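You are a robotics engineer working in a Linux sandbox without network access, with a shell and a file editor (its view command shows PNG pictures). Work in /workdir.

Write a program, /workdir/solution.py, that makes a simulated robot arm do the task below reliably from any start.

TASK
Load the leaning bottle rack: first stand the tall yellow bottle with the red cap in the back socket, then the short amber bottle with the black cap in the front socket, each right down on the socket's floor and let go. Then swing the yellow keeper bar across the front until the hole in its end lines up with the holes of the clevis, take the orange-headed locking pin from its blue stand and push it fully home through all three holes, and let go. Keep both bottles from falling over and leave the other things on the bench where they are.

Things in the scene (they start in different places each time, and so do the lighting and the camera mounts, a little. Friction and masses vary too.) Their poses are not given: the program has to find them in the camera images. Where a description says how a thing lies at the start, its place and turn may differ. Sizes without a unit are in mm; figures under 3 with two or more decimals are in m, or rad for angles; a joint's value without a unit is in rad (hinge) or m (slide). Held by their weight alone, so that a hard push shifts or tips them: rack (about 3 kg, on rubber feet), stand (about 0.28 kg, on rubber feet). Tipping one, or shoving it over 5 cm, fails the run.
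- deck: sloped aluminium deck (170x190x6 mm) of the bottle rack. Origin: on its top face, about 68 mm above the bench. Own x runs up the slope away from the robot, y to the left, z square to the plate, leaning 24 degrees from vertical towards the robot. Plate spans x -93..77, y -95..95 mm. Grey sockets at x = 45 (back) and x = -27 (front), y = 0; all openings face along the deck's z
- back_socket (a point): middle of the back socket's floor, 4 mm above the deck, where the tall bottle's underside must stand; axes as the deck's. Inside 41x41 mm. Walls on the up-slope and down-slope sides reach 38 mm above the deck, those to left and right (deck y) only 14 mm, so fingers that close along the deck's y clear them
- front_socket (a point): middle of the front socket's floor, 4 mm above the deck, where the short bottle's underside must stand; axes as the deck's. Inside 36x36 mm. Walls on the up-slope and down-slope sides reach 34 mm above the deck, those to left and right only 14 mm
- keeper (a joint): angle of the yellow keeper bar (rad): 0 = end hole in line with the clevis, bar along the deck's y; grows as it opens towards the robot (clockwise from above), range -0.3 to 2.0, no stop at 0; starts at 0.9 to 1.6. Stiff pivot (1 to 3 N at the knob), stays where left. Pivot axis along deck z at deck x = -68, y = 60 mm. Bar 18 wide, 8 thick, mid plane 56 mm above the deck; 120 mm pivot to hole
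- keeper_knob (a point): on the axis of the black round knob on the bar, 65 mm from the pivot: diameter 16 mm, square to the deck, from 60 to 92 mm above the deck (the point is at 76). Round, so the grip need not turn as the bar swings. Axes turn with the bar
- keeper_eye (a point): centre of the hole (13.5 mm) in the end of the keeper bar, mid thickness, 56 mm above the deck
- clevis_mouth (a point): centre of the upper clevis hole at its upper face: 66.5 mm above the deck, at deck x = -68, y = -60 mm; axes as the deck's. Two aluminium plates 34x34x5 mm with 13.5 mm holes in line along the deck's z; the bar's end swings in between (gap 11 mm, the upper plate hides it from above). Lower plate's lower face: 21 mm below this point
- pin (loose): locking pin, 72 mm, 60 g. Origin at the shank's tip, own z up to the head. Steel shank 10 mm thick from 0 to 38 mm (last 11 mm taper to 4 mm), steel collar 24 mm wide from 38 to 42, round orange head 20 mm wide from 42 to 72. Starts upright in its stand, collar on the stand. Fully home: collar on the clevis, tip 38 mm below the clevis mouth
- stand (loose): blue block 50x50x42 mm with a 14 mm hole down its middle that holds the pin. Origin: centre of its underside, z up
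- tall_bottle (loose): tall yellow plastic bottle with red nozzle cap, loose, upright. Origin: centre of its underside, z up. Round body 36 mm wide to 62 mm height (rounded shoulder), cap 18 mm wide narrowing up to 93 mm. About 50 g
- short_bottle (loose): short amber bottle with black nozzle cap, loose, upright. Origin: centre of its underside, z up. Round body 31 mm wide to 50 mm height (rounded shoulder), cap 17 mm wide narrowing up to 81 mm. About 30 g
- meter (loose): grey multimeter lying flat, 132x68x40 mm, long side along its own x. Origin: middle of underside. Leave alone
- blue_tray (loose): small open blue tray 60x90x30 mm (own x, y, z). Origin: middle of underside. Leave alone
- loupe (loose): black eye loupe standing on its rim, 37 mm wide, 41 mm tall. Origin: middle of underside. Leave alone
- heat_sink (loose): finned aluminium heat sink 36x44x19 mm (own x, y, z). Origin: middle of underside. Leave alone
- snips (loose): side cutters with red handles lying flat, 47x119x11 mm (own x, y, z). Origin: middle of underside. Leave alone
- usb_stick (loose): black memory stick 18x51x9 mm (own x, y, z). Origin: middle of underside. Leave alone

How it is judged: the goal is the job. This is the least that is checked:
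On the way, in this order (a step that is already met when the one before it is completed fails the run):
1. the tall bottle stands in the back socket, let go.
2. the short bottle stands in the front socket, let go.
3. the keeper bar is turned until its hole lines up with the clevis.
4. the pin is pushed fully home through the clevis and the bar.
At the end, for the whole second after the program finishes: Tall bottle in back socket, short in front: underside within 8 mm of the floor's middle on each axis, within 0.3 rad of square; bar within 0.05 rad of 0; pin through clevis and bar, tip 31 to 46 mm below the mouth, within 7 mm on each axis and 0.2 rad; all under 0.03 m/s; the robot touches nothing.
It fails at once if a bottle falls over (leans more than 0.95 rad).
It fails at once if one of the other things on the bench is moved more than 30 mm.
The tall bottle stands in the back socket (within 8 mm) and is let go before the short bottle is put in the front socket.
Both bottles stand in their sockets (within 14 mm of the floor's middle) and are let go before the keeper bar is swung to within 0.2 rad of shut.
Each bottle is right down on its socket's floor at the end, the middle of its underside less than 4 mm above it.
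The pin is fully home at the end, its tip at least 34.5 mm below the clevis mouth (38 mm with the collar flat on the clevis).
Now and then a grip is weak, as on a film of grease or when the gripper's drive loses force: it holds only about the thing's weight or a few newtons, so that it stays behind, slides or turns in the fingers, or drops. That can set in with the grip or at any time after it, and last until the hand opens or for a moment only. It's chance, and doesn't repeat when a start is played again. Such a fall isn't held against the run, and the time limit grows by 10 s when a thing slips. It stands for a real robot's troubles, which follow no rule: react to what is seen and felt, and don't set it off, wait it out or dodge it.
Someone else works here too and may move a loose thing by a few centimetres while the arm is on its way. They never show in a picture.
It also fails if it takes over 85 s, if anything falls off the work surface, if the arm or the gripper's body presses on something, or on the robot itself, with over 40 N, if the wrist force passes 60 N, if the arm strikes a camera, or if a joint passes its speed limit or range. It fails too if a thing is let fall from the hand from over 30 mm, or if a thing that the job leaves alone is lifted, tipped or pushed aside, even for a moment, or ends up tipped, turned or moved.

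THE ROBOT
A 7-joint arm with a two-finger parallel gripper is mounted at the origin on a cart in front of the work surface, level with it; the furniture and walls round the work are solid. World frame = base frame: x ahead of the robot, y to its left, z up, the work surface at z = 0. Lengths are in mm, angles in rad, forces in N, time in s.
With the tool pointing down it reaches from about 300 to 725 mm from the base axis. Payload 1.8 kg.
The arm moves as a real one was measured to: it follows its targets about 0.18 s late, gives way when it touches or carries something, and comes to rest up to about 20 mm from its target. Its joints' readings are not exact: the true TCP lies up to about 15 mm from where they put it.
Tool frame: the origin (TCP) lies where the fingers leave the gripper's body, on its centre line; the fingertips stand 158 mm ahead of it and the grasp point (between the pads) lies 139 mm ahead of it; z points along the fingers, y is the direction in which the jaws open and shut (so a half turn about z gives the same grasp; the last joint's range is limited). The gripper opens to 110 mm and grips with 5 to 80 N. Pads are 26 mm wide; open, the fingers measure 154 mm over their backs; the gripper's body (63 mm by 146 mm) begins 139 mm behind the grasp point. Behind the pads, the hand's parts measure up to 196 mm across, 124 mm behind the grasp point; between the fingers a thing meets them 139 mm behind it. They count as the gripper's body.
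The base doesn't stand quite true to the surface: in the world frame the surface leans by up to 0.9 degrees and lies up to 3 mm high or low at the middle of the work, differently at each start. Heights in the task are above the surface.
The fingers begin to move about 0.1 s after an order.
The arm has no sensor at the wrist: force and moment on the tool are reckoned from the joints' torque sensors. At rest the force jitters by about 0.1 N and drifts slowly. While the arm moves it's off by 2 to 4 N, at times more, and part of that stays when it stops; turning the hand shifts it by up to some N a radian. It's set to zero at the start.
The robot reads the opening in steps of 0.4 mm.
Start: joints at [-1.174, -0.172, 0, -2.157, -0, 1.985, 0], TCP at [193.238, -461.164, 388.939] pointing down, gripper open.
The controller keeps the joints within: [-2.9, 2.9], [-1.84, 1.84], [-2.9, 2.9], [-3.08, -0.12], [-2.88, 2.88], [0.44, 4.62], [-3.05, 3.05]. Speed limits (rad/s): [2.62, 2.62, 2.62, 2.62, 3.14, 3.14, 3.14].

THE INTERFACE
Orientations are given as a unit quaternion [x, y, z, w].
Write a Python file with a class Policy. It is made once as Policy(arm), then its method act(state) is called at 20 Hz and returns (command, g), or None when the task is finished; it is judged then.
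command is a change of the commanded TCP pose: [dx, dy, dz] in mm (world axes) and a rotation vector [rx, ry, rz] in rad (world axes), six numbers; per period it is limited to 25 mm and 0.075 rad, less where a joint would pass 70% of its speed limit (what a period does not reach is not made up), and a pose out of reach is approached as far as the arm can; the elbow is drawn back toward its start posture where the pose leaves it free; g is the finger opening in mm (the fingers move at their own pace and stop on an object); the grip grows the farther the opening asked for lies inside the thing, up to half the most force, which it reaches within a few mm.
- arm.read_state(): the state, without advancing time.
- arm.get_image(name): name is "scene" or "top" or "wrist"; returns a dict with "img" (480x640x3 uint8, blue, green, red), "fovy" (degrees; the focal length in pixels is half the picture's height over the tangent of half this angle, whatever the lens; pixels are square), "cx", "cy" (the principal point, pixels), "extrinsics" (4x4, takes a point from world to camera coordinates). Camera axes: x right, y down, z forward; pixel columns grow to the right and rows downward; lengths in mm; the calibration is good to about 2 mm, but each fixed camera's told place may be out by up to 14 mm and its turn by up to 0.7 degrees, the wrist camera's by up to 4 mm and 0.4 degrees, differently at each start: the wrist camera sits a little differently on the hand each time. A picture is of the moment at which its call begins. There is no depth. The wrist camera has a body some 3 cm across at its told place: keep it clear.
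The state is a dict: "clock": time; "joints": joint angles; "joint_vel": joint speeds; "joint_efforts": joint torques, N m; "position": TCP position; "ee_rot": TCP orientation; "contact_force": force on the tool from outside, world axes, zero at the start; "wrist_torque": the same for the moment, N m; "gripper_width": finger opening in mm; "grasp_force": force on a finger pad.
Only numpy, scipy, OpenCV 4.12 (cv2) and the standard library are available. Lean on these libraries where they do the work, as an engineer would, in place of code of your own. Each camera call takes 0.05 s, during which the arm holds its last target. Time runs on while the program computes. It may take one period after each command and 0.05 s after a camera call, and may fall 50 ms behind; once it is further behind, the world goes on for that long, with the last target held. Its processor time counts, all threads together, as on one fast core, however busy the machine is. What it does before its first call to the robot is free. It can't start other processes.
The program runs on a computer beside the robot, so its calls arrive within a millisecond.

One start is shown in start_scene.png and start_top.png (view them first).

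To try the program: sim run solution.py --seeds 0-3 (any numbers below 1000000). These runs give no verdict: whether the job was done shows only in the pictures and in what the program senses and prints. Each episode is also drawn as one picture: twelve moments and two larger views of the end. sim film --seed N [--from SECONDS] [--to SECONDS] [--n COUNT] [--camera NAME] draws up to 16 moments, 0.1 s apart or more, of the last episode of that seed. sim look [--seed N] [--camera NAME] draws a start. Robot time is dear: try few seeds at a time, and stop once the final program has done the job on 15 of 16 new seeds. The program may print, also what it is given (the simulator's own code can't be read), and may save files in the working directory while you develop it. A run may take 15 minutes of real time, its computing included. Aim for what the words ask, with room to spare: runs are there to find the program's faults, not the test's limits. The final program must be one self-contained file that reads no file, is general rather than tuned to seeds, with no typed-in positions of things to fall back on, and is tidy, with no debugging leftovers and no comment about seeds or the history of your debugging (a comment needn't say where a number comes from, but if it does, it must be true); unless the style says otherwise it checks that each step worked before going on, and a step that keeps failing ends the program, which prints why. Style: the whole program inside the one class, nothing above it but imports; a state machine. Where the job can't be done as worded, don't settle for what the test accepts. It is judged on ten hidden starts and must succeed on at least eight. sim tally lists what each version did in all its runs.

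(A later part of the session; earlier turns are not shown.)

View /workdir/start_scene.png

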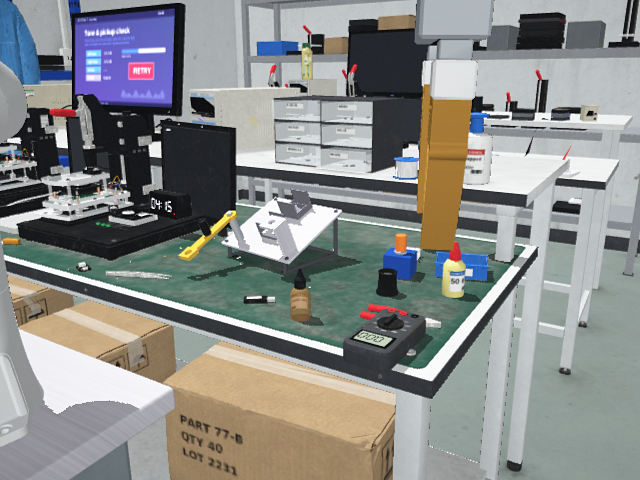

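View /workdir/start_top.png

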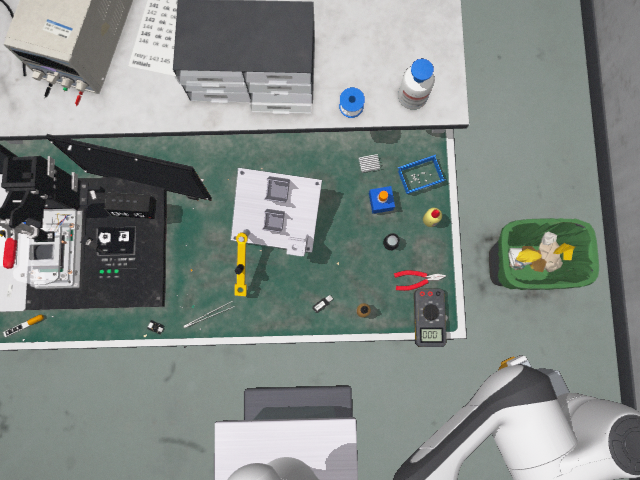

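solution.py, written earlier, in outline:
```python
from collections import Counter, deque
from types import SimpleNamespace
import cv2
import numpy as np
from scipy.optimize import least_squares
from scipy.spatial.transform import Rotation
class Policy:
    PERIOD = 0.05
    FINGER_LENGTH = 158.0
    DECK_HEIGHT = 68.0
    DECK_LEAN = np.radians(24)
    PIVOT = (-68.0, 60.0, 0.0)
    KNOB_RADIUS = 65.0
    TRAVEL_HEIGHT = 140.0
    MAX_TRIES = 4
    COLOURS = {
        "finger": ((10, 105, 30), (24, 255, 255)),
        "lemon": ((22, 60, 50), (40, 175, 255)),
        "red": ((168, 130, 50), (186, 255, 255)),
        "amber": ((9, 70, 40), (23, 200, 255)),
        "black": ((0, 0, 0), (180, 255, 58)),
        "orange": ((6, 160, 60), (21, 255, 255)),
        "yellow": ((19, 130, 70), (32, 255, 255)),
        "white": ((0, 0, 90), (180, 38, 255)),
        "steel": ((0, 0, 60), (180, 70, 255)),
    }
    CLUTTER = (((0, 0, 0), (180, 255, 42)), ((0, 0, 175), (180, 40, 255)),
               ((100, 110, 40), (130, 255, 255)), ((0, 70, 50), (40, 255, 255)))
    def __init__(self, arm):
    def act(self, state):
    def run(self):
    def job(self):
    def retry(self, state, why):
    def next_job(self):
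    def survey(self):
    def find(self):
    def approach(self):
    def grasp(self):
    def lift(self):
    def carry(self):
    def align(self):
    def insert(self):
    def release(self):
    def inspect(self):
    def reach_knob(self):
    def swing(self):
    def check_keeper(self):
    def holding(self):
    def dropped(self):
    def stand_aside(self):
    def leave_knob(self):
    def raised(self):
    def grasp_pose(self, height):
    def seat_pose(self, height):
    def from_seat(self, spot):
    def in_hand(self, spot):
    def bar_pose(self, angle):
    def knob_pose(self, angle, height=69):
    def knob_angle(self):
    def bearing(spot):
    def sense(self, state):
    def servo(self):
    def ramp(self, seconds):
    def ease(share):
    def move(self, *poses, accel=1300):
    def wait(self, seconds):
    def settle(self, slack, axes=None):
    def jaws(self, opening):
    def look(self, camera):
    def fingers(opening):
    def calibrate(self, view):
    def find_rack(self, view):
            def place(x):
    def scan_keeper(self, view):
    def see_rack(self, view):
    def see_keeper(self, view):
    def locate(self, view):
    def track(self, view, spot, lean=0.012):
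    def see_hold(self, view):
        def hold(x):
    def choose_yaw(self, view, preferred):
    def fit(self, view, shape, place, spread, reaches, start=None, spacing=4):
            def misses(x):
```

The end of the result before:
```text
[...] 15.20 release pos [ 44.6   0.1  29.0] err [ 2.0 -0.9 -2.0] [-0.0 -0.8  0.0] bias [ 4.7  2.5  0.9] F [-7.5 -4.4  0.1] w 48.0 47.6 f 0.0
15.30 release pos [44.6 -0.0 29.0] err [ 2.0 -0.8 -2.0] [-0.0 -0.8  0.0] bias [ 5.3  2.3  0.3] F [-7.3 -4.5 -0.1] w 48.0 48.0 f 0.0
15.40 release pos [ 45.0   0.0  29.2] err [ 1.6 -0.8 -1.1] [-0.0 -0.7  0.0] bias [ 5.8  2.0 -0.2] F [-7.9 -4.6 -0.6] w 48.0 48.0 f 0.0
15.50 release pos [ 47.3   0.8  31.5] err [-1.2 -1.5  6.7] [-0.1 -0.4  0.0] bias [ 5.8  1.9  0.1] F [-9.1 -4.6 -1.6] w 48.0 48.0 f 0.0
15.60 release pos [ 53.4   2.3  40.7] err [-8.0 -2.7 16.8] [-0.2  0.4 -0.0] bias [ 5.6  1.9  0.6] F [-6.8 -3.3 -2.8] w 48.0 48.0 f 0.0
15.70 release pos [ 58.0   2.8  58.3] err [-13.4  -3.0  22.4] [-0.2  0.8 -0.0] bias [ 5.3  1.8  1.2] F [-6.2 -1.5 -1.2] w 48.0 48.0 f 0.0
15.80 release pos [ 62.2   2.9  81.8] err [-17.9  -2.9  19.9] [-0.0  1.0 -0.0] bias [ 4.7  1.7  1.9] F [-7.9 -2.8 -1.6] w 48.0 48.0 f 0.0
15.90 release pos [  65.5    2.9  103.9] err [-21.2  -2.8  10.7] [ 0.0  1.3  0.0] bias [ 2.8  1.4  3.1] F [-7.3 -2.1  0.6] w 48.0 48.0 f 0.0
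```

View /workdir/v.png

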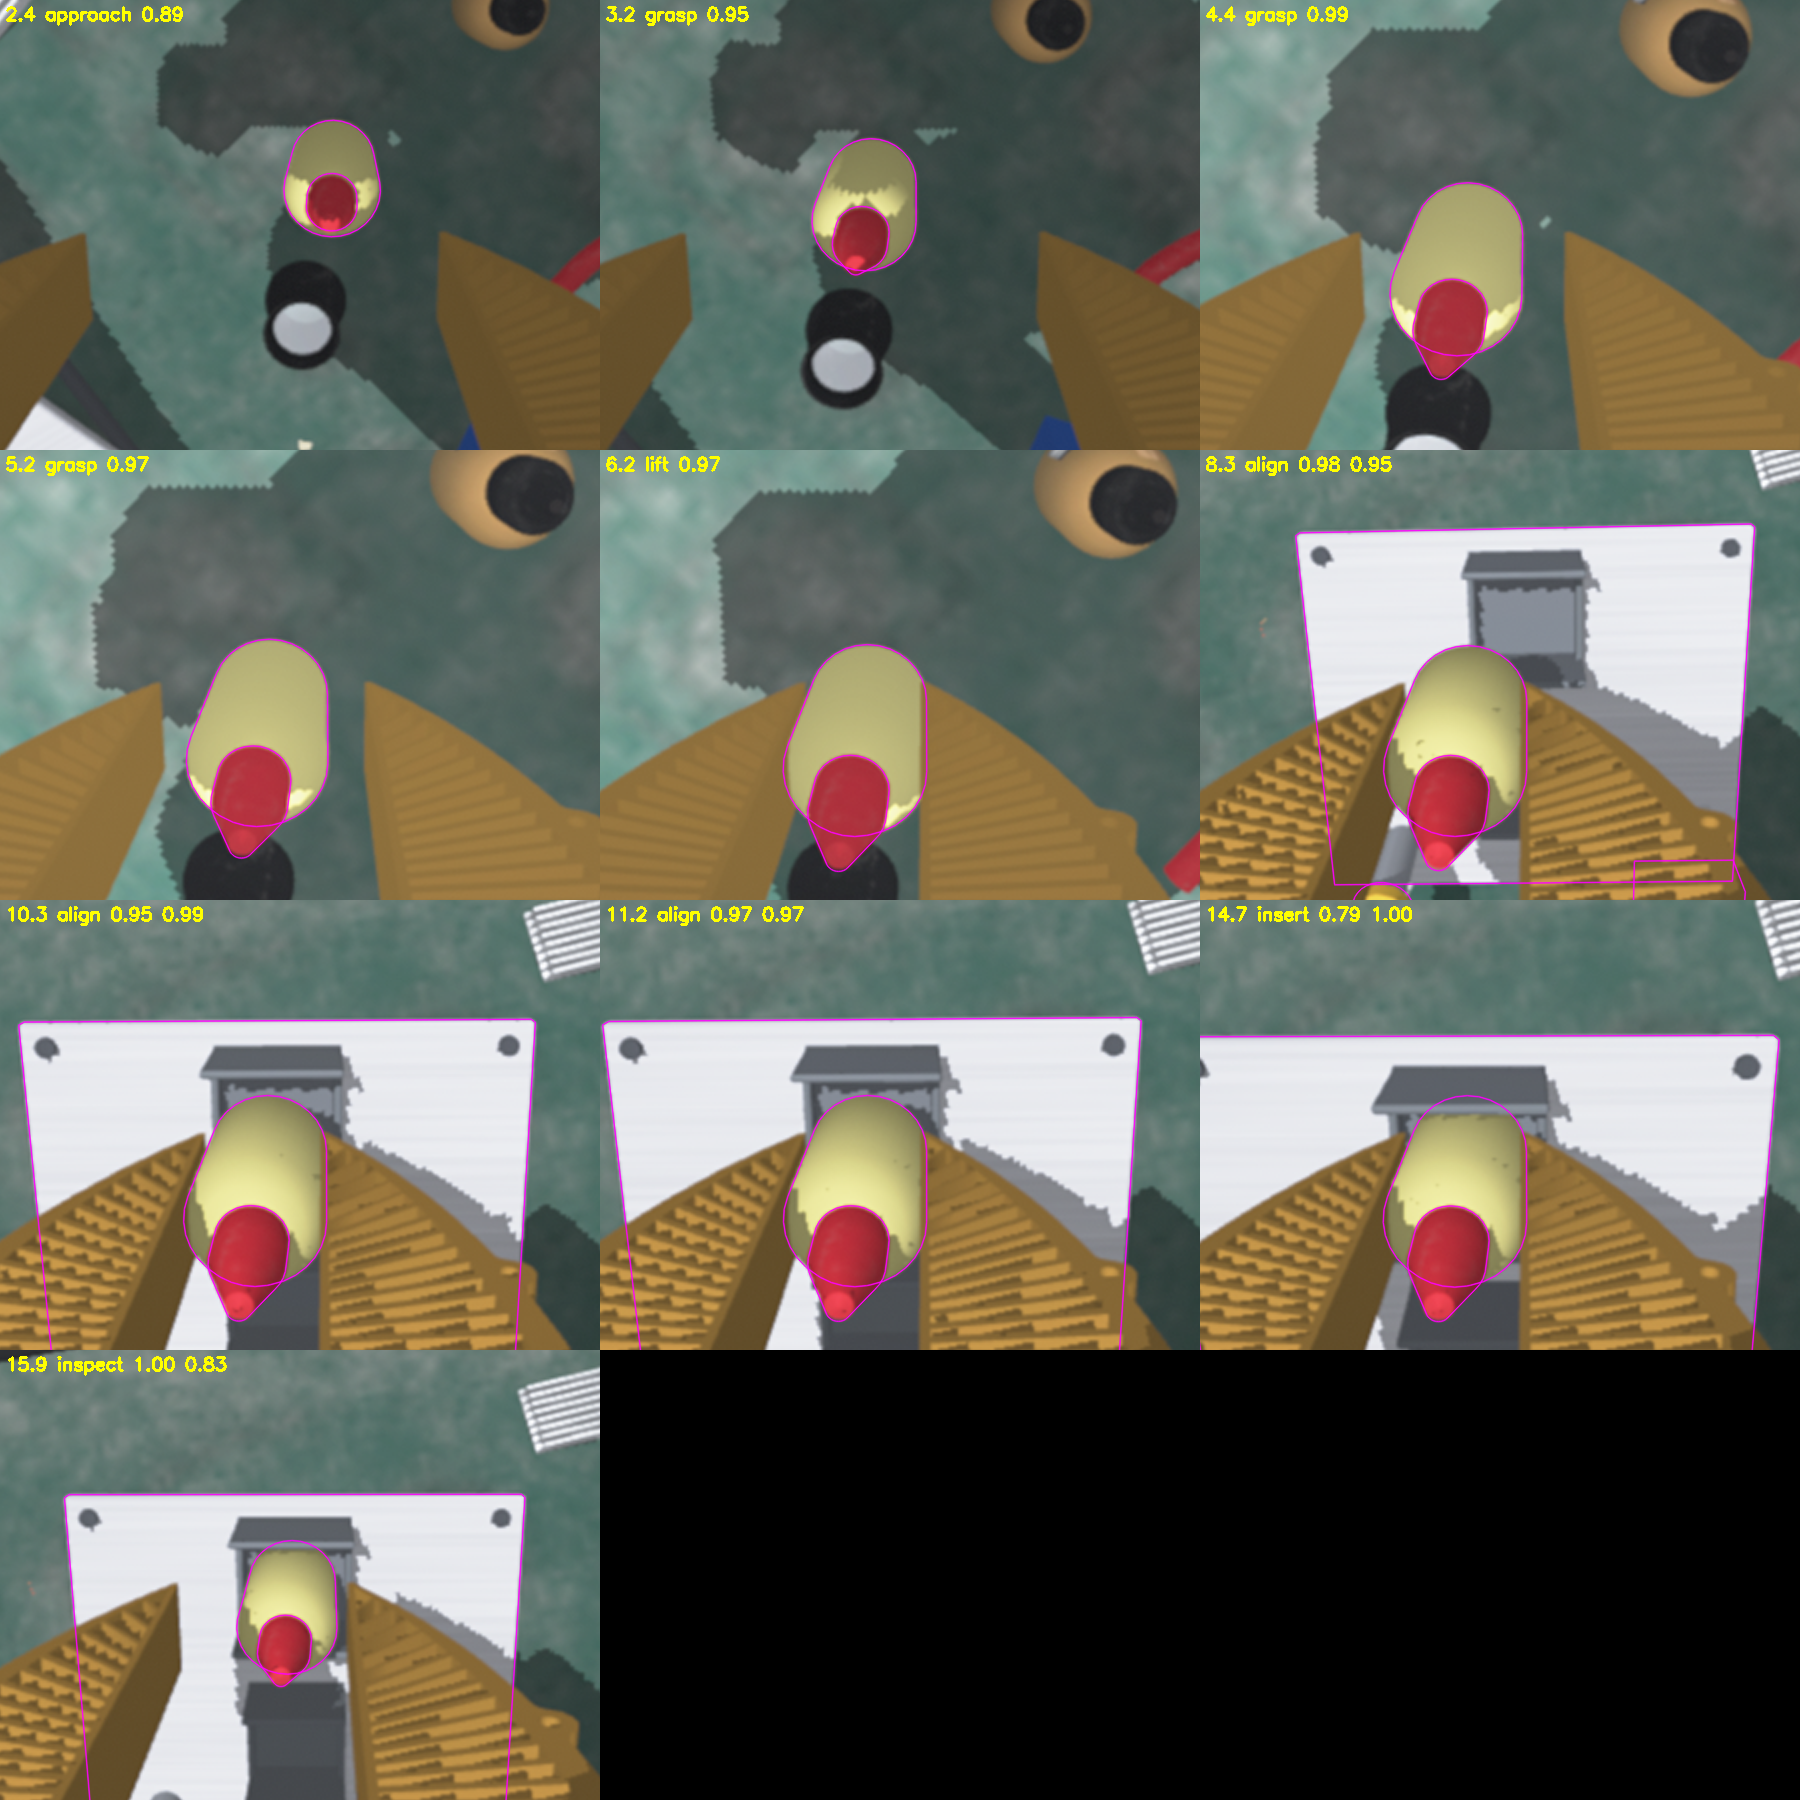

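```bash
cd /workdir; cat > dyn.py <<'E'
import pickle,numpy as np,cv2
from scipy.spatial.transform import Rotation as R
from solution import Policy
np.set_printoptions(precision=4,suppress=True,linewidth=200)
P=Policy(None)
A=[0,0,0,82.5,-82.5,0,88];D=[333,0,316,0,384,0,0];AL=np.radians([0,-90,90,90,-90,90,90])
def chain(q):
    T=np.eye(4);F=[]
    for a,d,al,t in zip(A,D,AL,q):
        T=T@P.pose((a,0,0),(al,0,0))@P.pose((0,0,d),(0,0,t));F.append(T)
    return F
def tool(st): return P.pose(st['position'],R.from_quat(st['ee_rot']).as_rotvec())
log,_=pickle.load(open('d/p1.pkl','rb'))
TOOL=np.linalg.solve(chain(log[0][0]['joints'])[-1],tool(log[0][0]))
def fk(q):
    F=chain(q);T=F[-1]@TOOL
    return T,np.array([np.r_[np.cross(f[:3,2],T[:3,3]-f[:3,3]),f[:3,2]] for f in F]).T
q0=np.array([-1.174,-0.172,0,-2.157,0,1.985,0]);W=np.array([1e-3]*3+[1]*3)
def track(targets,k):
    q=q0.copy();out=[]
    for T in targets:
        for it in range(3):
            C,J=fk(q);J=J*W[:,None];Jp=np.linalg.pinv(J)
            q=q+Jp@(P.gap(C,T)*W)+((np.eye(7)-Jp@J)@(q0-q)*k if it==0 else 0)
        out.append(q)
    return np.array(out)
def data1():
    return [l[0] for l in log],[P.pose(l[1],R.from_quat(l[2]).as_rotvec()) for l in log]
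def data2(tag):
    v,lg,_=pickle.load(open(f'd/r{tag}.pkl','rb'));S=[l[0] for l in lg];T0=tool(S[0]);off=P.gap(T0,fk(q0)[0])
    out=[]
    for l in lg:
        T=P.shifted(l[2],l[3])@P.tcp_to_hand;U=T.copy();U[:3,3]+=off[:3];U[:3,:3]=T[:3,:3]@T0[:3,:3].T@fk(q0)[0][:3,:3];out.append(U)
    return S,out
def plot(series,name,t):
    H=200;im=np.full((H*len(series),1700,3),255,np.uint8)
    for i,ss in enumerate(series):
        m=max(np.abs(s).max() for s in ss);cv2.line(im,(0,i*H+H//2),(1700,i*H+H//2),(200,200,200));cv2.putText(im,'%d %.4f'%(i+1,m),(2,i*H+15),0,.5,0)
        for s,c in zip(ss,[(255,0,0),(0,0,255),(0,150,0)]): cv2.polylines(im,[np.c_[t/t[-1]*1690,i*H+H/2-s/m*H*.48].astype(np.int32)],False,c,1,cv2.LINE_AA)
    cv2.imwrite(name,im)
if __name__=='__main__':
    print(TOOL,fk(q0)[0][:3,3],max(np.abs(P.gap(fk(l[0]['joints'])[0],tool(l[0]))).max() for l in log))
    S,T=data1();Q=np.array([s['joints'] for s in S]);t=np.array([s['clock'] for s in S])
    for k in(0,.02,.05,.1,.2,.5,1): 
        Qd=track(T,k);print(k,np.sqrt(((Qd[:-4]-Q[4:])**2).mean(0)))
    Qd=track(T,.2);V=np.array([s['joint_vel'] for s in S])
    plot([[Qd[:,j]-Q[:,j],V[:,j]*.22] for j in range(7)],'v.png',t)
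E
python3 dyn.py
```

View /workdir/v.png

```text
[[  1.    0.   -0.   -0. ]
 [ -0.    1.   -0.   -0. ]
 [  0.    0.    1.  190.5]
 [  0.    0.    0.    1. ]] [ 193.2054 -461.0866  388.9359] 4.547473508864641e-13
0 [0.3802 0.0549 0.405  0.0326 0.2078 0.0208 0.1395]
0.02 [0.3115 0.0463 0.3312 0.0331 0.1608 0.0206 0.1062]
0.05 [0.3016 0.0456 0.3208 0.0332 0.1556 0.0206 0.1024]
0.1 [0.2977 0.0454 0.317  0.0331 0.155  0.0205 0.102 ]
0.2 [0.2959 0.0452 0.3153 0.0331 0.1548 0.0204 0.102 ]
0.5 [0.295  0.0451 0.3144 0.0331 0.1544 0.0204 0.1018]
1 [0.2947 0.0451 0.3141 0.0331 0.1542 0.0204 0.1017]
```

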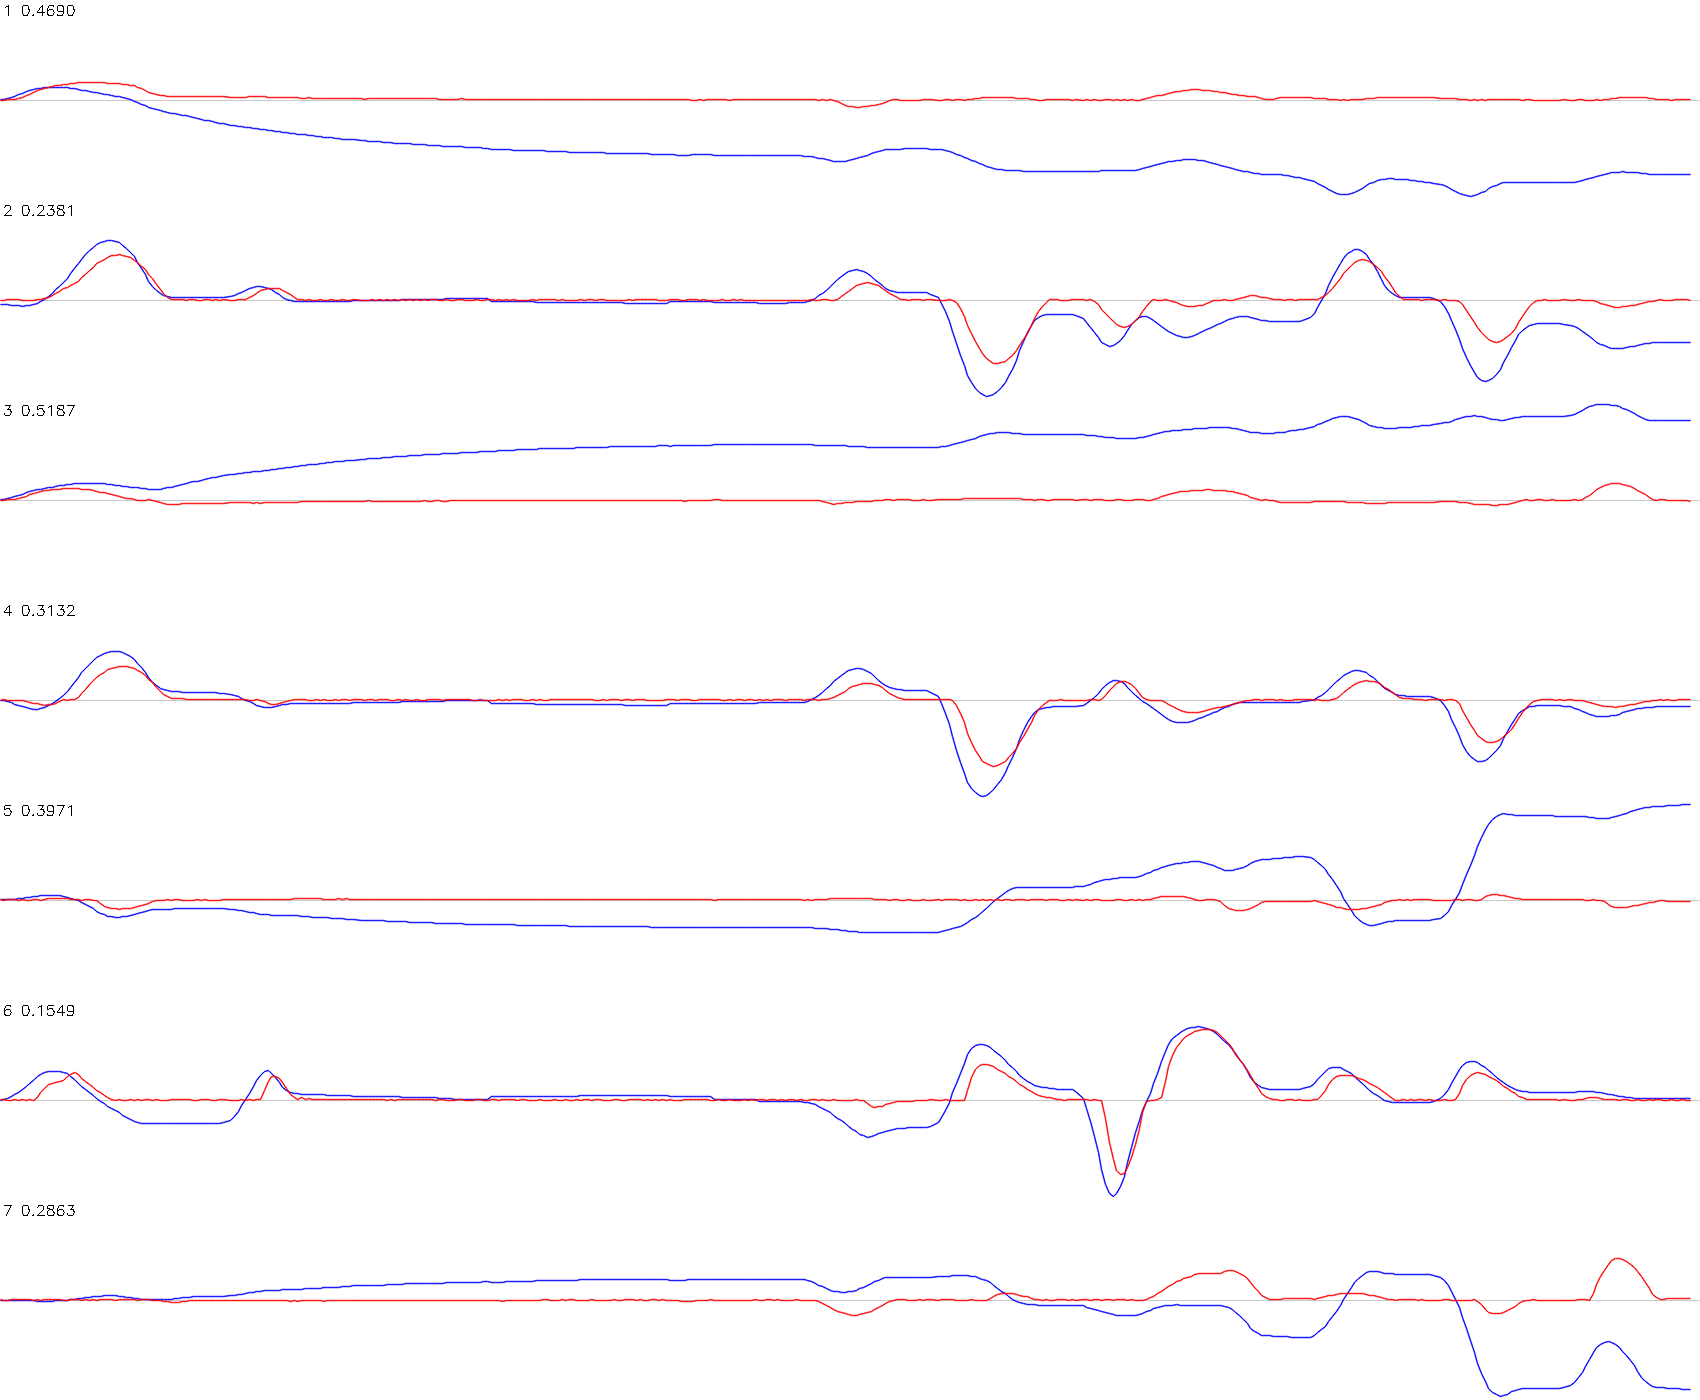

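```bash
cd /workdir; cat > dyn2.py <<'E'
from dyn import *
import dyn
def track(targets,k,m):
    q=q0.copy();out=[]
    for T in targets:
        for it in range(2):
            C,J=fk(q);J=J*W[:,None];Jp=np.linalg.pinv(J)
            q=q+Jp@(P.gap(C,T)*W)+((np.eye(7)-Jp@J)@((q0-q)*m)*k if it==0 else 0)
        out.append(q)
    return np.array(out)
if __name__=='__main__':
    S,T=data1();Q=np.array([s['joints'] for s in S]);t=np.array([s['clock'] for s in S]);print(Q[::25])
    best=(9,)
    for m in([0,0,1,0,0,0,0],[0,0,1,0,1,0,0],[0,1,1,1,1,1,0],[0,1,1,1,1,1,1],[0,1,1,1,0,0,0]):
      for k in(.02,.035,.05,.1,.2): 
        Qd=track(T,k,np.array(m));e=np.sqrt(((Qd[:-4]-Q[4:])**2).mean(0));print(m,k,e);best=min(best,(e.sum(),k,m))
    Qd=track(T,best[1],np.array(best[2]));V=np.array([s['joint_vel'] for s in S])
    plot([[Qd[:,j]-Q[:,j],V[:,j]*.22] for j in range(7)],'v.png',t)
E
python3 dyn2.py
```

View /workdir/v.png

```text
[[-1.174  -0.1614  0.     -2.1563  0.      1.9855  0.    ]
 [-0.8989 -0.0535  0.221  -2.1487  0.0094  2.0858 -0.    ]
 [-0.6033  0.3194  0.2509 -1.7784 -0.0843  2.0972 -0.0083]
 [-0.5138  0.3668  0.1535 -1.7901 -0.0775  2.136  -0.0178]
 [-0.4636  0.3782  0.0981 -1.7925 -0.0552  2.1495 -0.0314]
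 [-0.4328  0.3782  0.0651 -1.7925 -0.0414  2.1507 -0.0389]
 [-0.4153  0.3782  0.0457 -1.7925 -0.0328  2.1508 -0.0451]
 [-0.4026  0.3782  0.0348 -1.7925 -0.0281  2.1508 -0.0456]
 [-0.3999  0.3782  0.0267 -1.7925 -0.0249  2.151  -0.0512]
 [-0.4065  0.3794 -0.0031 -1.7774 -0.0172  2.151  -0.0928]
 [-0.4782  0.475  -0.021  -1.645  -0.0071  2.1325 -0.1823]
 [-0.4421 -0.0433  0.0127 -2.3661 -0.0071  2.2935 -0.1449]
 [-0.4419 -0.1633  0.0127 -2.3051 -0.0071  2.1403 -0.1448]
 [-0.2651 -0.2304  0.1962 -2.3972  0.0222  2.4599  0.1222]
 [-0.1811 -0.2132  0.2212 -2.413  -0.0801  2.5911  0.2821]
 [-0.1391  0.0742  0.1452 -2.25   -0.1942  2.7084  0.3413]
 [-0.1125 -0.1569  0.0453 -2.5855 -0.1634  2.8126  0.2764]
 [-0.1116 -0.2227  0.1116 -2.6664 -0.1591  2.8244  0.3261]]
[0, 0, 1, 0, 0, 0, 0] 0.02 [0.0472 0.034  0.0513 0.0333 0.0215 0.0206 0.0191]
[0, 0, 1, 0, 0, 0, 0] 0.035 [0.011  0.0338 0.0106 0.0332 0.0174 0.0205 0.0234]
[0, 0, 1, 0, 0, 0, 0] 0.05 [0.0341 0.0337 0.0359 0.0331 0.0255 0.0204 0.0286]
[0, 0, 1, 0, 0, 0, 0] 0.1 [0.0742 0.0335 0.0783 0.033  0.039  0.0202 0.0372]
[0, 0, 1, 0, 0, 0, 0] 0.2 [0.1    0.0334 0.105  0.0329 0.0488 0.0202 0.0439]
[0, 0, 1, 0, 1, 0, 0] 0.02 [0.0399 0.0342 0.0436 0.0334 0.0214 0.0206 0.02  ]
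[0, 0, 1, 0, 1, 0, 0] 0.035 [0.0091 0.0341 0.0113 0.0332 0.0176 0.0205 0.0229]
[0, 0, 1, 0, 1, 0, 0] 0.05 [0.0316 0.034  0.0344 0.0332 0.023  0.0204 0.0264]
[0, 0, 1, 0, 1, 0, 0] 0.1 [0.0677 0.0339 0.0721 0.0331 0.0329 0.0202 0.0325]
[0, 0, 1, 0, 1, 0, 0] 0.2 [0.0899 0.0338 0.0948 0.0331 0.0396 0.0201 0.0371]
[0, 1, 1, 1, 1, 1, 0] 0.02 [0.0323 0.0342 0.0354 0.0333 0.0198 0.0206 0.0205]
[0, 1, 1, 1, 1, 1, 0] 0.035 [0.0139 0.034  0.0161 0.0332 0.0194 0.0205 0.0244]
[0, 1, 1, 1, 1, 1, 0] 0.05 [0.0366 0.0339 0.0397 0.0331 0.0253 0.0203 0.0281]
[0, 1, 1, 1, 1, 1, 0] 0.1 [0.0716 0.0337 0.0761 0.0331 0.0351 0.0202 0.0343]
[0, 1, 1, 1, 1, 1, 0] 0.2 [0.0934 0.0336 0.0983 0.0331 0.042  0.0201 0.0391]
[0, 1, 1, 1, 1, 1, 1] 0.02 [0.0445 0.0346 0.0489 0.0334 0.0262 0.0207 0.0221]
[0, 1, 1, 1, 1, 1, 1] 0.035 [0.0195 0.0344 0.0236 0.0333 0.0208 0.0205 0.0226]
[0, 1, 1, 1, 1, 1, 1] 0.05 [0.0322 0.0344 0.0366 0.0333 0.0238 0.0204 0.025 ]
[0, 1, 1, 1, 1, 1, 1] 0.1 [0.0641 0.0345 0.0695 0.0333 0.0328 0.0203 0.0305]
[0, 1, 1, 1, 1, 1, 1] 0.2 [0.0854 0.0346 0.0912 0.0333 0.0395 0.0203 0.0348]
[0, 1, 1, 1, 0, 0, 0] 0.02 [0.0371 0.0341 0.0403 0.0333 0.0193 0.0206 0.0197]
[0, 1, 1, 1, 0, 0, 0] 0.035 [0.0144 0.0338 0.0153 0.0332 0.0199 0.0205 0.025 ]
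[0, 1, 1, 1, 0, 0, 0] 0.05 [0.0388 0.0337 0.0414 0.0331 0.028  0.0204 0.0302]
[0, 1, 1, 1, 0, 0, 0] 0.1 [0.0776 0.0335 0.0821 0.033  0.0412 0.0202 0.0386]
[0, 1, 1, 1, 0, 0, 0] 0.2 [0.1027 0.0333 0.108  0.0329 0.051  0.0203 0.0454]
```

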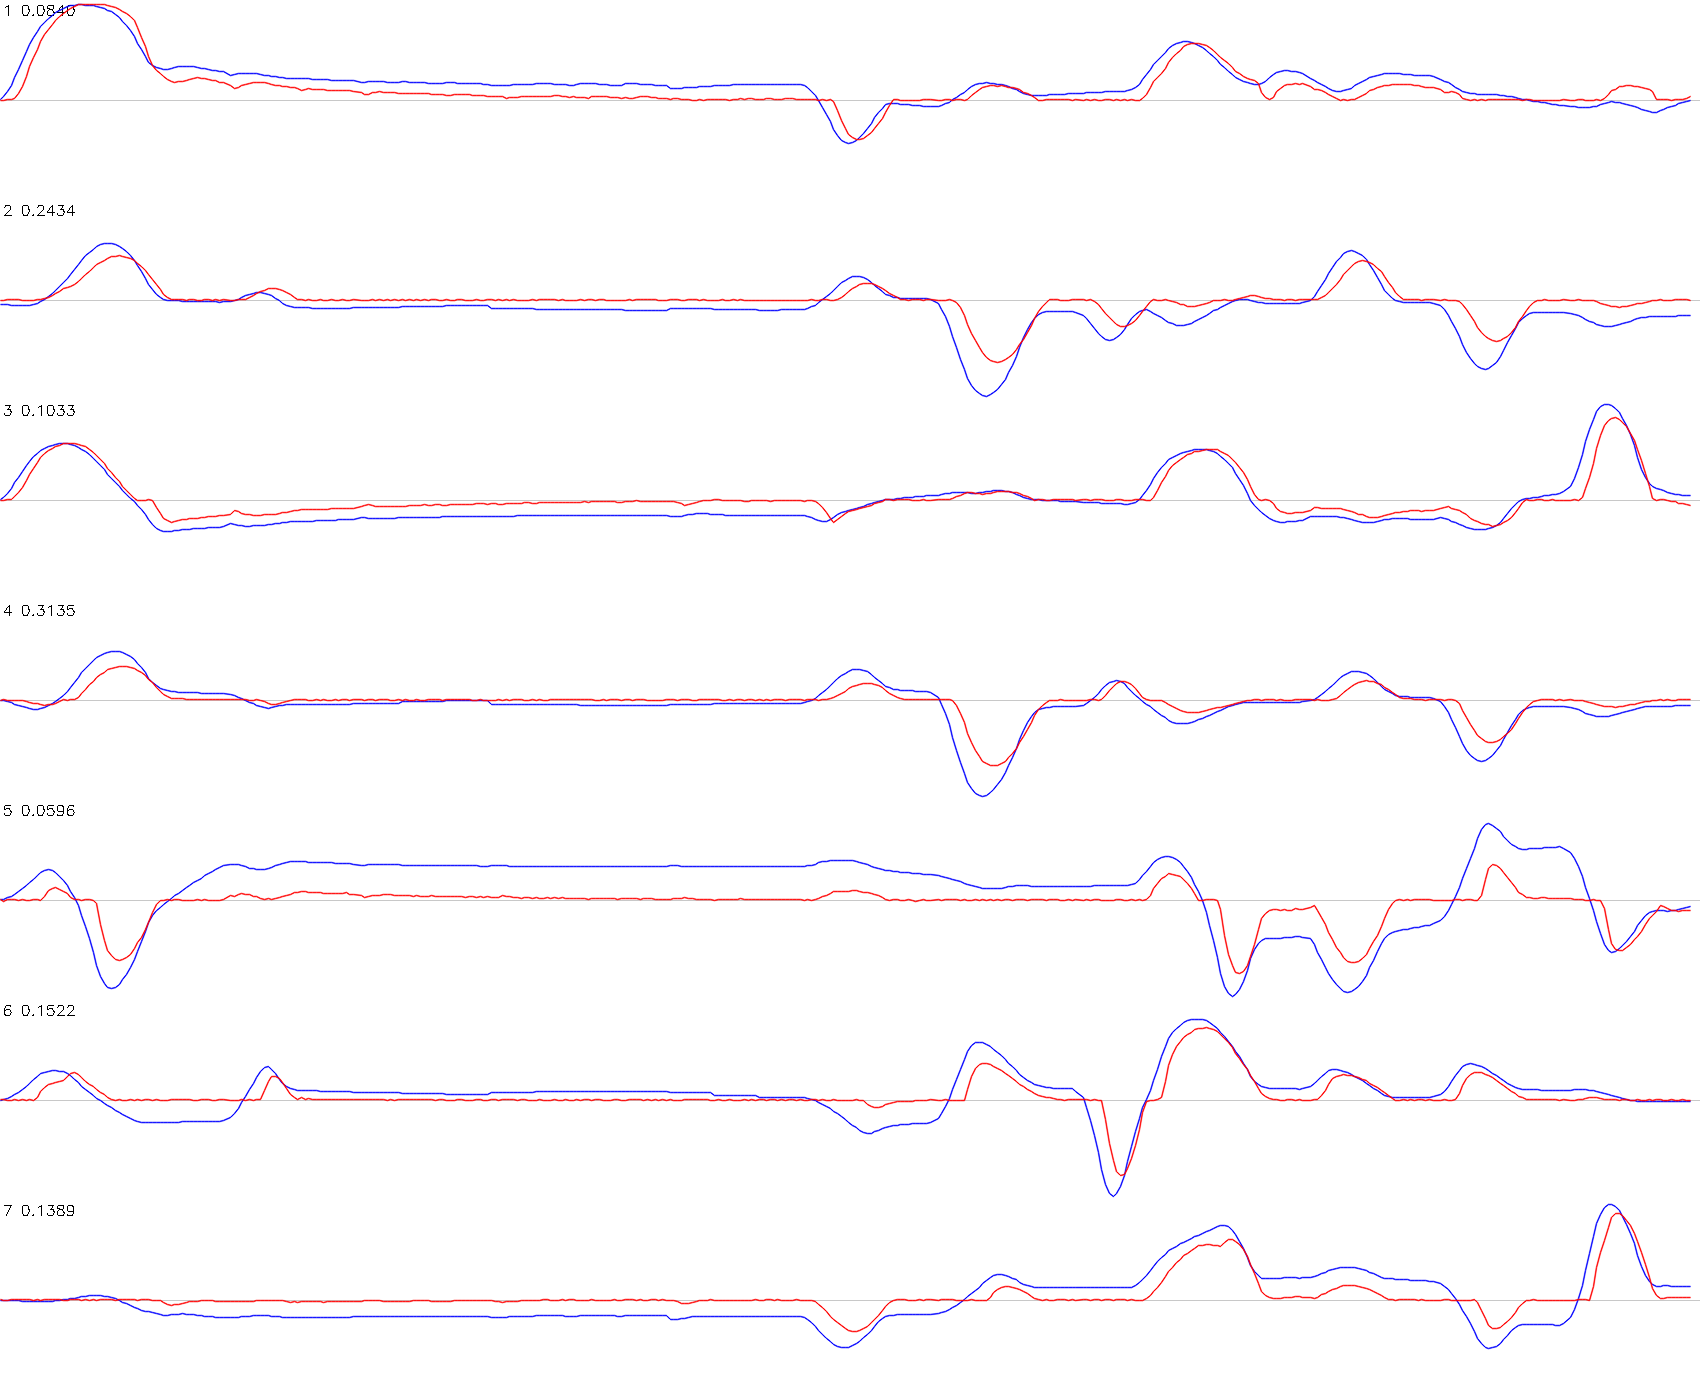

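```bash
cd /workdir; cat > dyn3.py <<'E'
from dyn import *
from dyn2 import track
from scipy.optimize import least_squares
def prep(S,T,k=.034,m=[0,0,1,0,0,0,0]):
    t=np.array([s['clock'] for s in S]);n=np.round(t/.05).astype(int)
    # command logged at i is issued just before state i+1 (one period before it)
    issue=np.r_[n[1:]-1,n[-1]]
    Qd=track(T,k,np.array(m));Q=np.array([s['joints'] for s in S])
    idx=np.clip(np.searchsorted(issue,np.arange(n[-1]+1),'right')-1,0,None)
    Jz=np.array([fk(q)[1][2] for q in Qd])/500
    return n,Qd[idx],Q,Jz[idx]
DS=[prep(*data1()),prep(*data2('0511'))]
def sim(p,Qd,Jz,q):
    d,tau,f,m,c,g=p.reshape(6,7);dt=.01;N=len(Qd);tt=np.arange(N*5)*dt
    U=np.stack([np.interp(tt-d[j],np.arange(N+1)*.05,np.r_[Qd[0,j],Qd[:,j]]) for j in range(7)],1)-c-g*np.repeat(Jz,5,0)
    v=np.zeros(7);out=[];q=q.copy()
    for i in range(N*5):
        if i%5==0: out.append(q.copy())
        z=m*v/dt+U[i]-q;v=np.sign(z)*np.maximum(np.abs(z)-f,0)/(m/dt+tau);q+=v*dt
    return np.array(out)
def res(p): return np.vstack([sim(p,Qd,Jz,Q[0])[n]-Q for n,Qd,Q,Jz in DS])
if __name__=='__main__':
    p=np.array([[.01]*7,[.2]*7,[.012]*7,[.005]*7,[0]*7,[0]*7]).ravel();st=np.array([.002,.002,.0003,.0002,.0003,.0003])
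    for it in range(14):
        r=res(p);Js=[(res(p+np.repeat(np.eye(6)[k]*st,7))-r) for k in range(6)];pp=p.reshape(6,7)
        for j in range(7):
            A_=np.stack([J[:,j] for J in Js],1);H=A_.T@A_;pp[:,j]-=.7*np.linalg.solve(H+.02*np.diag(np.diag(H))+1e-6*np.eye(6),A_.T@r[:,j])*st
        pp[3]=np.maximum(pp[3],1e-4)
    print('delay tau f m c g');print(p.reshape(6,7));r=res(p);print(np.sqrt((r**2).mean(0)));np.save('d/jm.npy',p)
    plot([[r[:,j]] for j in range(7)],'v.png',np.arange(len(r))+1.)
E
time python3 dyn3.py
```

View /workdir/v.png

```text
delay tau f m c g
[[ 0.0457  0.0696 -0.0072  0.1283  0.0135  0.0847  0.0025]
 [ 0.1116  0.1832  0.159   0.1243  0.1402  0.1001  0.1611]
 [ 0.0036  0.0108  0.0034  0.0165  0.0179  0.0226  0.0232]
 [ 0.012   0.01    0.019   0.002   0.0058  0.0046  0.0057]
 [-0.0047 -0.0234  0.0035 -0.0032 -0.0023 -0.0126  0.0022]
 [ 0.     -0.0035  0.0701  0.0035 -0.0048  0.0064  0.    ]]
[0.0101 0.0079 0.0087 0.0075 0.0056 0.0067 0.0056]

real	0m3.817s
user	0m4.346s
sys	0m0.056s
```

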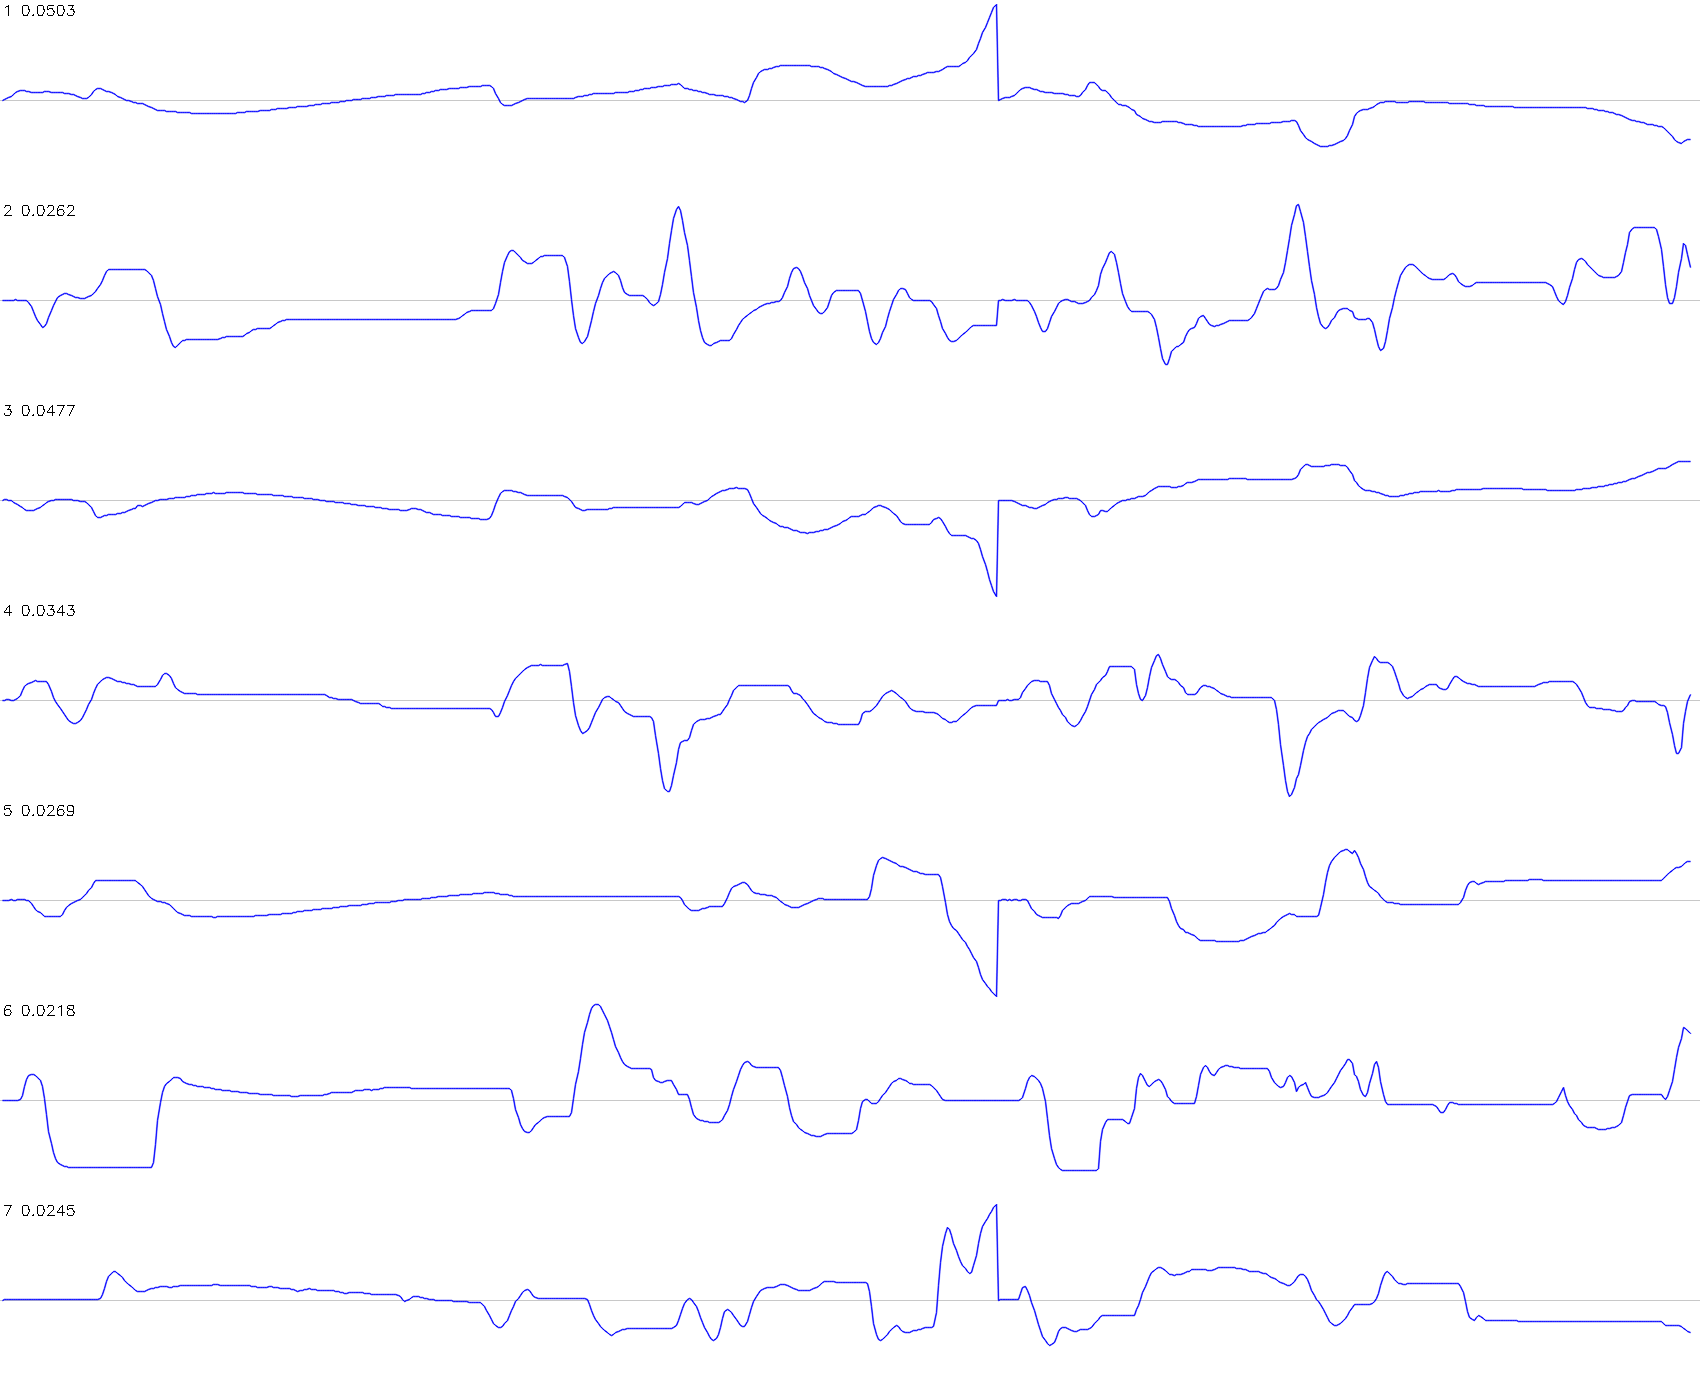

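```bash
cd /workdir; cat > dyn4.py <<'E'
import os;os.environ['OMP_NUM_THREADS']='1';os.environ['OPENBLAS_NUM_THREADS']='1'
from dyn import *
MS=[4.97,.647,3.229,3.588,1.226,1.667,.736+.1,1.3];CM=np.array([[4,2,-48],[-3,-29,3],[28,39,-67],[-53,104,27],[-12,41,-38],[60,-14,-11],[10,-4,62],[0,0,170]])
def terms(q):
    F=chain(q);Z=np.array([f[:3,2] for f in F]);O=np.array([f[:3,3] for f in F]);M=np.zeros((7,7))
    for i,(m,c) in enumerate(zip(MS,CM)):
        k=min(i,6);p=(F[k]@np.r_[c,1])[:3];Jv=np.cross(Z,p-O).T/1000;Jw=Z.T.copy();Jv[:,k+1:]=0;Jw[:,k+1:]=0;M+=m*Jv.T@Jv+m*.004*Jw.T@Jw
    J=np.vstack([np.cross(Z,(F[6]@[0,0,107,1])[:3]-O).T/1000,Z.T])
    return M,J
names=dict(Kq=[40,30,50,25,35,25,10],Dq=[4,6,5,5,3,2,1],Kx=[400,15],Dx=[37,2],f=[1,1,1,1,.5,.5,.3],c=[0]*7,w=[0,0,0],arm=[.2,.1],delay=[.03],ms=[1],k=[.034,0,0],jz=[0.])
scale=dict(Kq=[20]*7,Dq=[3]*7,Kx=[400,15],Dx=[30,2],f=[1]*7,c=[1]*7,w=[5,.3,.3],arm=[.2,.1],delay=[.05],ms=[.3],k=[.02,.02,.02],jz=[.1])
p0=np.concatenate([np.array(v,float) for v in names.values()]);sc=np.concatenate([np.array(v,float) for v in scale.values()])
def unpack(p):
    o={};i=0
    for k,v in names.items(): o[k]=p[...,i:i+len(v)];i+=len(v)
    return o
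def mats(u,M,J):
    B=len(u['Kq']);J=np.repeat(J[None],B,0);z=J[0,3:,6];J[:,:3]+=u['jz'][:,:,None]*np.cross(J[0,3:].T,z).T
    I=np.eye(7);JT=J.transpose(0,2,1)
    K=u['Kq'][:,:,None]*I+JT@(np.repeat(u['Kx'],3,1)[:,:,None]*J);Dm=u['Dq'][:,:,None]*I+JT@(np.repeat(u['Dx'],3,1)[:,:,None]*J)
    Mm=u['ms'][:,:,None]*M+np.repeat(np.abs(u['arm']),[4,3],1)[:,:,None]*I
    return K,Dm,Mm,u['c']-u['w'][:,:1]*J[:,2]+u['w'][:,1:2]*(np.cross(z,[0,0,1])@J[:,3:])
def step(u,K,Dm,Mm,ext,q,v,qd,dt):
    A_=Mm/dt+Dm;b=(Mm@v[...,None])[...,0]/dt+(K@(qd-q)[...,None])[...,0]+ext;v=v.copy()
    for it in range(4):
        for j in range(7):
            z=b[:,j]-(A_[:,j]*v).sum(1)+A_[:,j,j]*v[:,j];v[:,j]=np.sign(z)*np.maximum(np.abs(z)-np.abs(u['f'][:,j]),0)/A_[:,j,j]
    return q+v*dt,v
def track(targets,k):
    q=q0.copy();out=[]
    for T in targets:
        for it in range(2):
            C,J=fk(q);J=J*W[:,None];Jp=np.linalg.pinv(J)
            q=q+Jp@(P.gap(C,T)*W)+((np.eye(7)-Jp@J)@((q0-q)*np.array([0,k[2],k[0],k[2],k[1],0,0])) if it==0 else 0)
        out.append(q)
    return np.array(out)
def prep(S,T,tmax=1e9):
    keep=sum(s['clock']<tmax for s in S);S=S[:keep];T=T[:keep]
    t=np.array([s['clock'] for s in S]);n=np.round(t/.05).astype(int);issue=np.r_[n[1:]-1,n[-1]]
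    Q=np.array([s['joints'] for s in S]);idx=np.clip(np.searchsorted(issue,np.arange(n[-1]+1),'right')-1,0,None)
    k0=np.array(names['k']);Qd=track(T,k0);dQ=np.array([(track(T,k0+.003*e)-Qd)/.003 for e in np.eye(3)])
    Qg=np.stack([np.interp(np.arange(n[-1]+1),n,Q[:,j]) for j in range(7)],1)
    return n,Qd[idx],dQ[:,idx],Q,[terms(q) for q in Qg]
def sim(p,ds):
    n,Qd,dQ,Q,TM=ds;u=unpack(p);B=len(p);q=np.repeat(Q[:1],B,0);v=q*0;out=[]
    U=Qd[None]+np.einsum('bk,knj->bnj',u['k']-names['k'],dQ);U=np.concatenate([U[:,:1],U],1);ar=np.arange(B)
    for i in range(len(Qd)):
        out.append(q);m=mats(u,*TM[i])
        for s in range(4):
            x=np.clip(i+(s+1)/4-u['delay'][:,0]/.05,0,len(Qd)-1e-6);a=x.astype(int);fr=(x-a)[:,None]
            q,v=step(u,*m,q,v,U[ar,a]*(1-fr)+U[ar,a+1]*fr,.0125)
    return np.array(out).transpose(1,0,2)[:,n]-Q
def ident(DS,p,its=14):
    JJ=[np.array([fk(q)[1] for q in ds[3]])*W[:,None] for ds in DS]
    def res(p):
        o=[]
        for ds,J in zip(DS,JJ):
            r=sim(p,ds);o+=[(r*[.2,1,.2,1,.5,1,.4]).reshape(len(p),-1),(np.einsum('nij,bnj->bni',J,r)*[2,2,2,.5,.5,.3]).reshape(len(p),-1)]
        return np.hstack(o+[(p-p0)/sc*.01])
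    for it in range(its):
        r=res(np.vstack([p,p+np.diag(sc*.01)]));J=((r[1:]-r[0])/.01).T;H=J.T@J
        c=np.array([p-np.linalg.solve(H+l*np.eye(len(p)),J.T@r[0])*sc for l in(1e-5,1e-4,1e-3,1e-2,.1,1)]);e=np.nan_to_num((res(c)**2).sum(1),nan=1e9);p=c[e.argmin()];print(it,e.min())
    return p
if __name__=='__main__':
    DS=[prep(*data1()),prep(*data2('0511'),13.2)]
    p=ident(DS,p0.copy());np.save('d/jm.npy',p)
    for k,v in unpack(p).items(): print(k,v)
    r=np.vstack([sim(p[None],ds)[0] for ds in DS]);print(np.sqrt((r**2).mean(0)))
    plot([[r[:,j]] for j in range(7)],'v.png',np.arange(len(r))+1.)
E
time python3 dyn4.py
```

```text
0 0.013539919759242612
1 0.00670583927644253
2 0.006645620436526381
3 0.006644243192149096
4 0.006644122919589424
5 0.0066440980349365564
6 0.006644096193038494
7 0.0066440948389409876
8 0.006644093876594674
9 0.006644093237541641
10 0.006644092864524606
11 0.006644092712453182
12 0.0066440926946941675
13 0.006644092680478492
Kq [33.0297 26.6989 50.7331 18.1952 38.6256 22.7969 12.1165]
Dq [3.7765 6.1142 5.427  4.306  3.6939 1.9697 1.2567]
Kx [338.0507  16.7174]
Dx [35.1976  2.4256]
f [0.7011 0.924  0.6076 0.7085 0.7959 0.7415 0.5064]
c [ 0.1184  1.0356  0.1192 -0.1458 -0.0882  0.1453 -0.0443]
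w [ 1.9127 -0.217   0.    ]
arm [0.0646 0.0653]
delay [0.0648]
ms [1.0171]
k [0.0366 0.0222 0.0062]
jz [0.0147]
[0.001  0.0018 0.0013 0.0012 0.0005 0.0007 0.0005]

real	0m26.510s
user	0m26.343s
sys	0m0.116s
```

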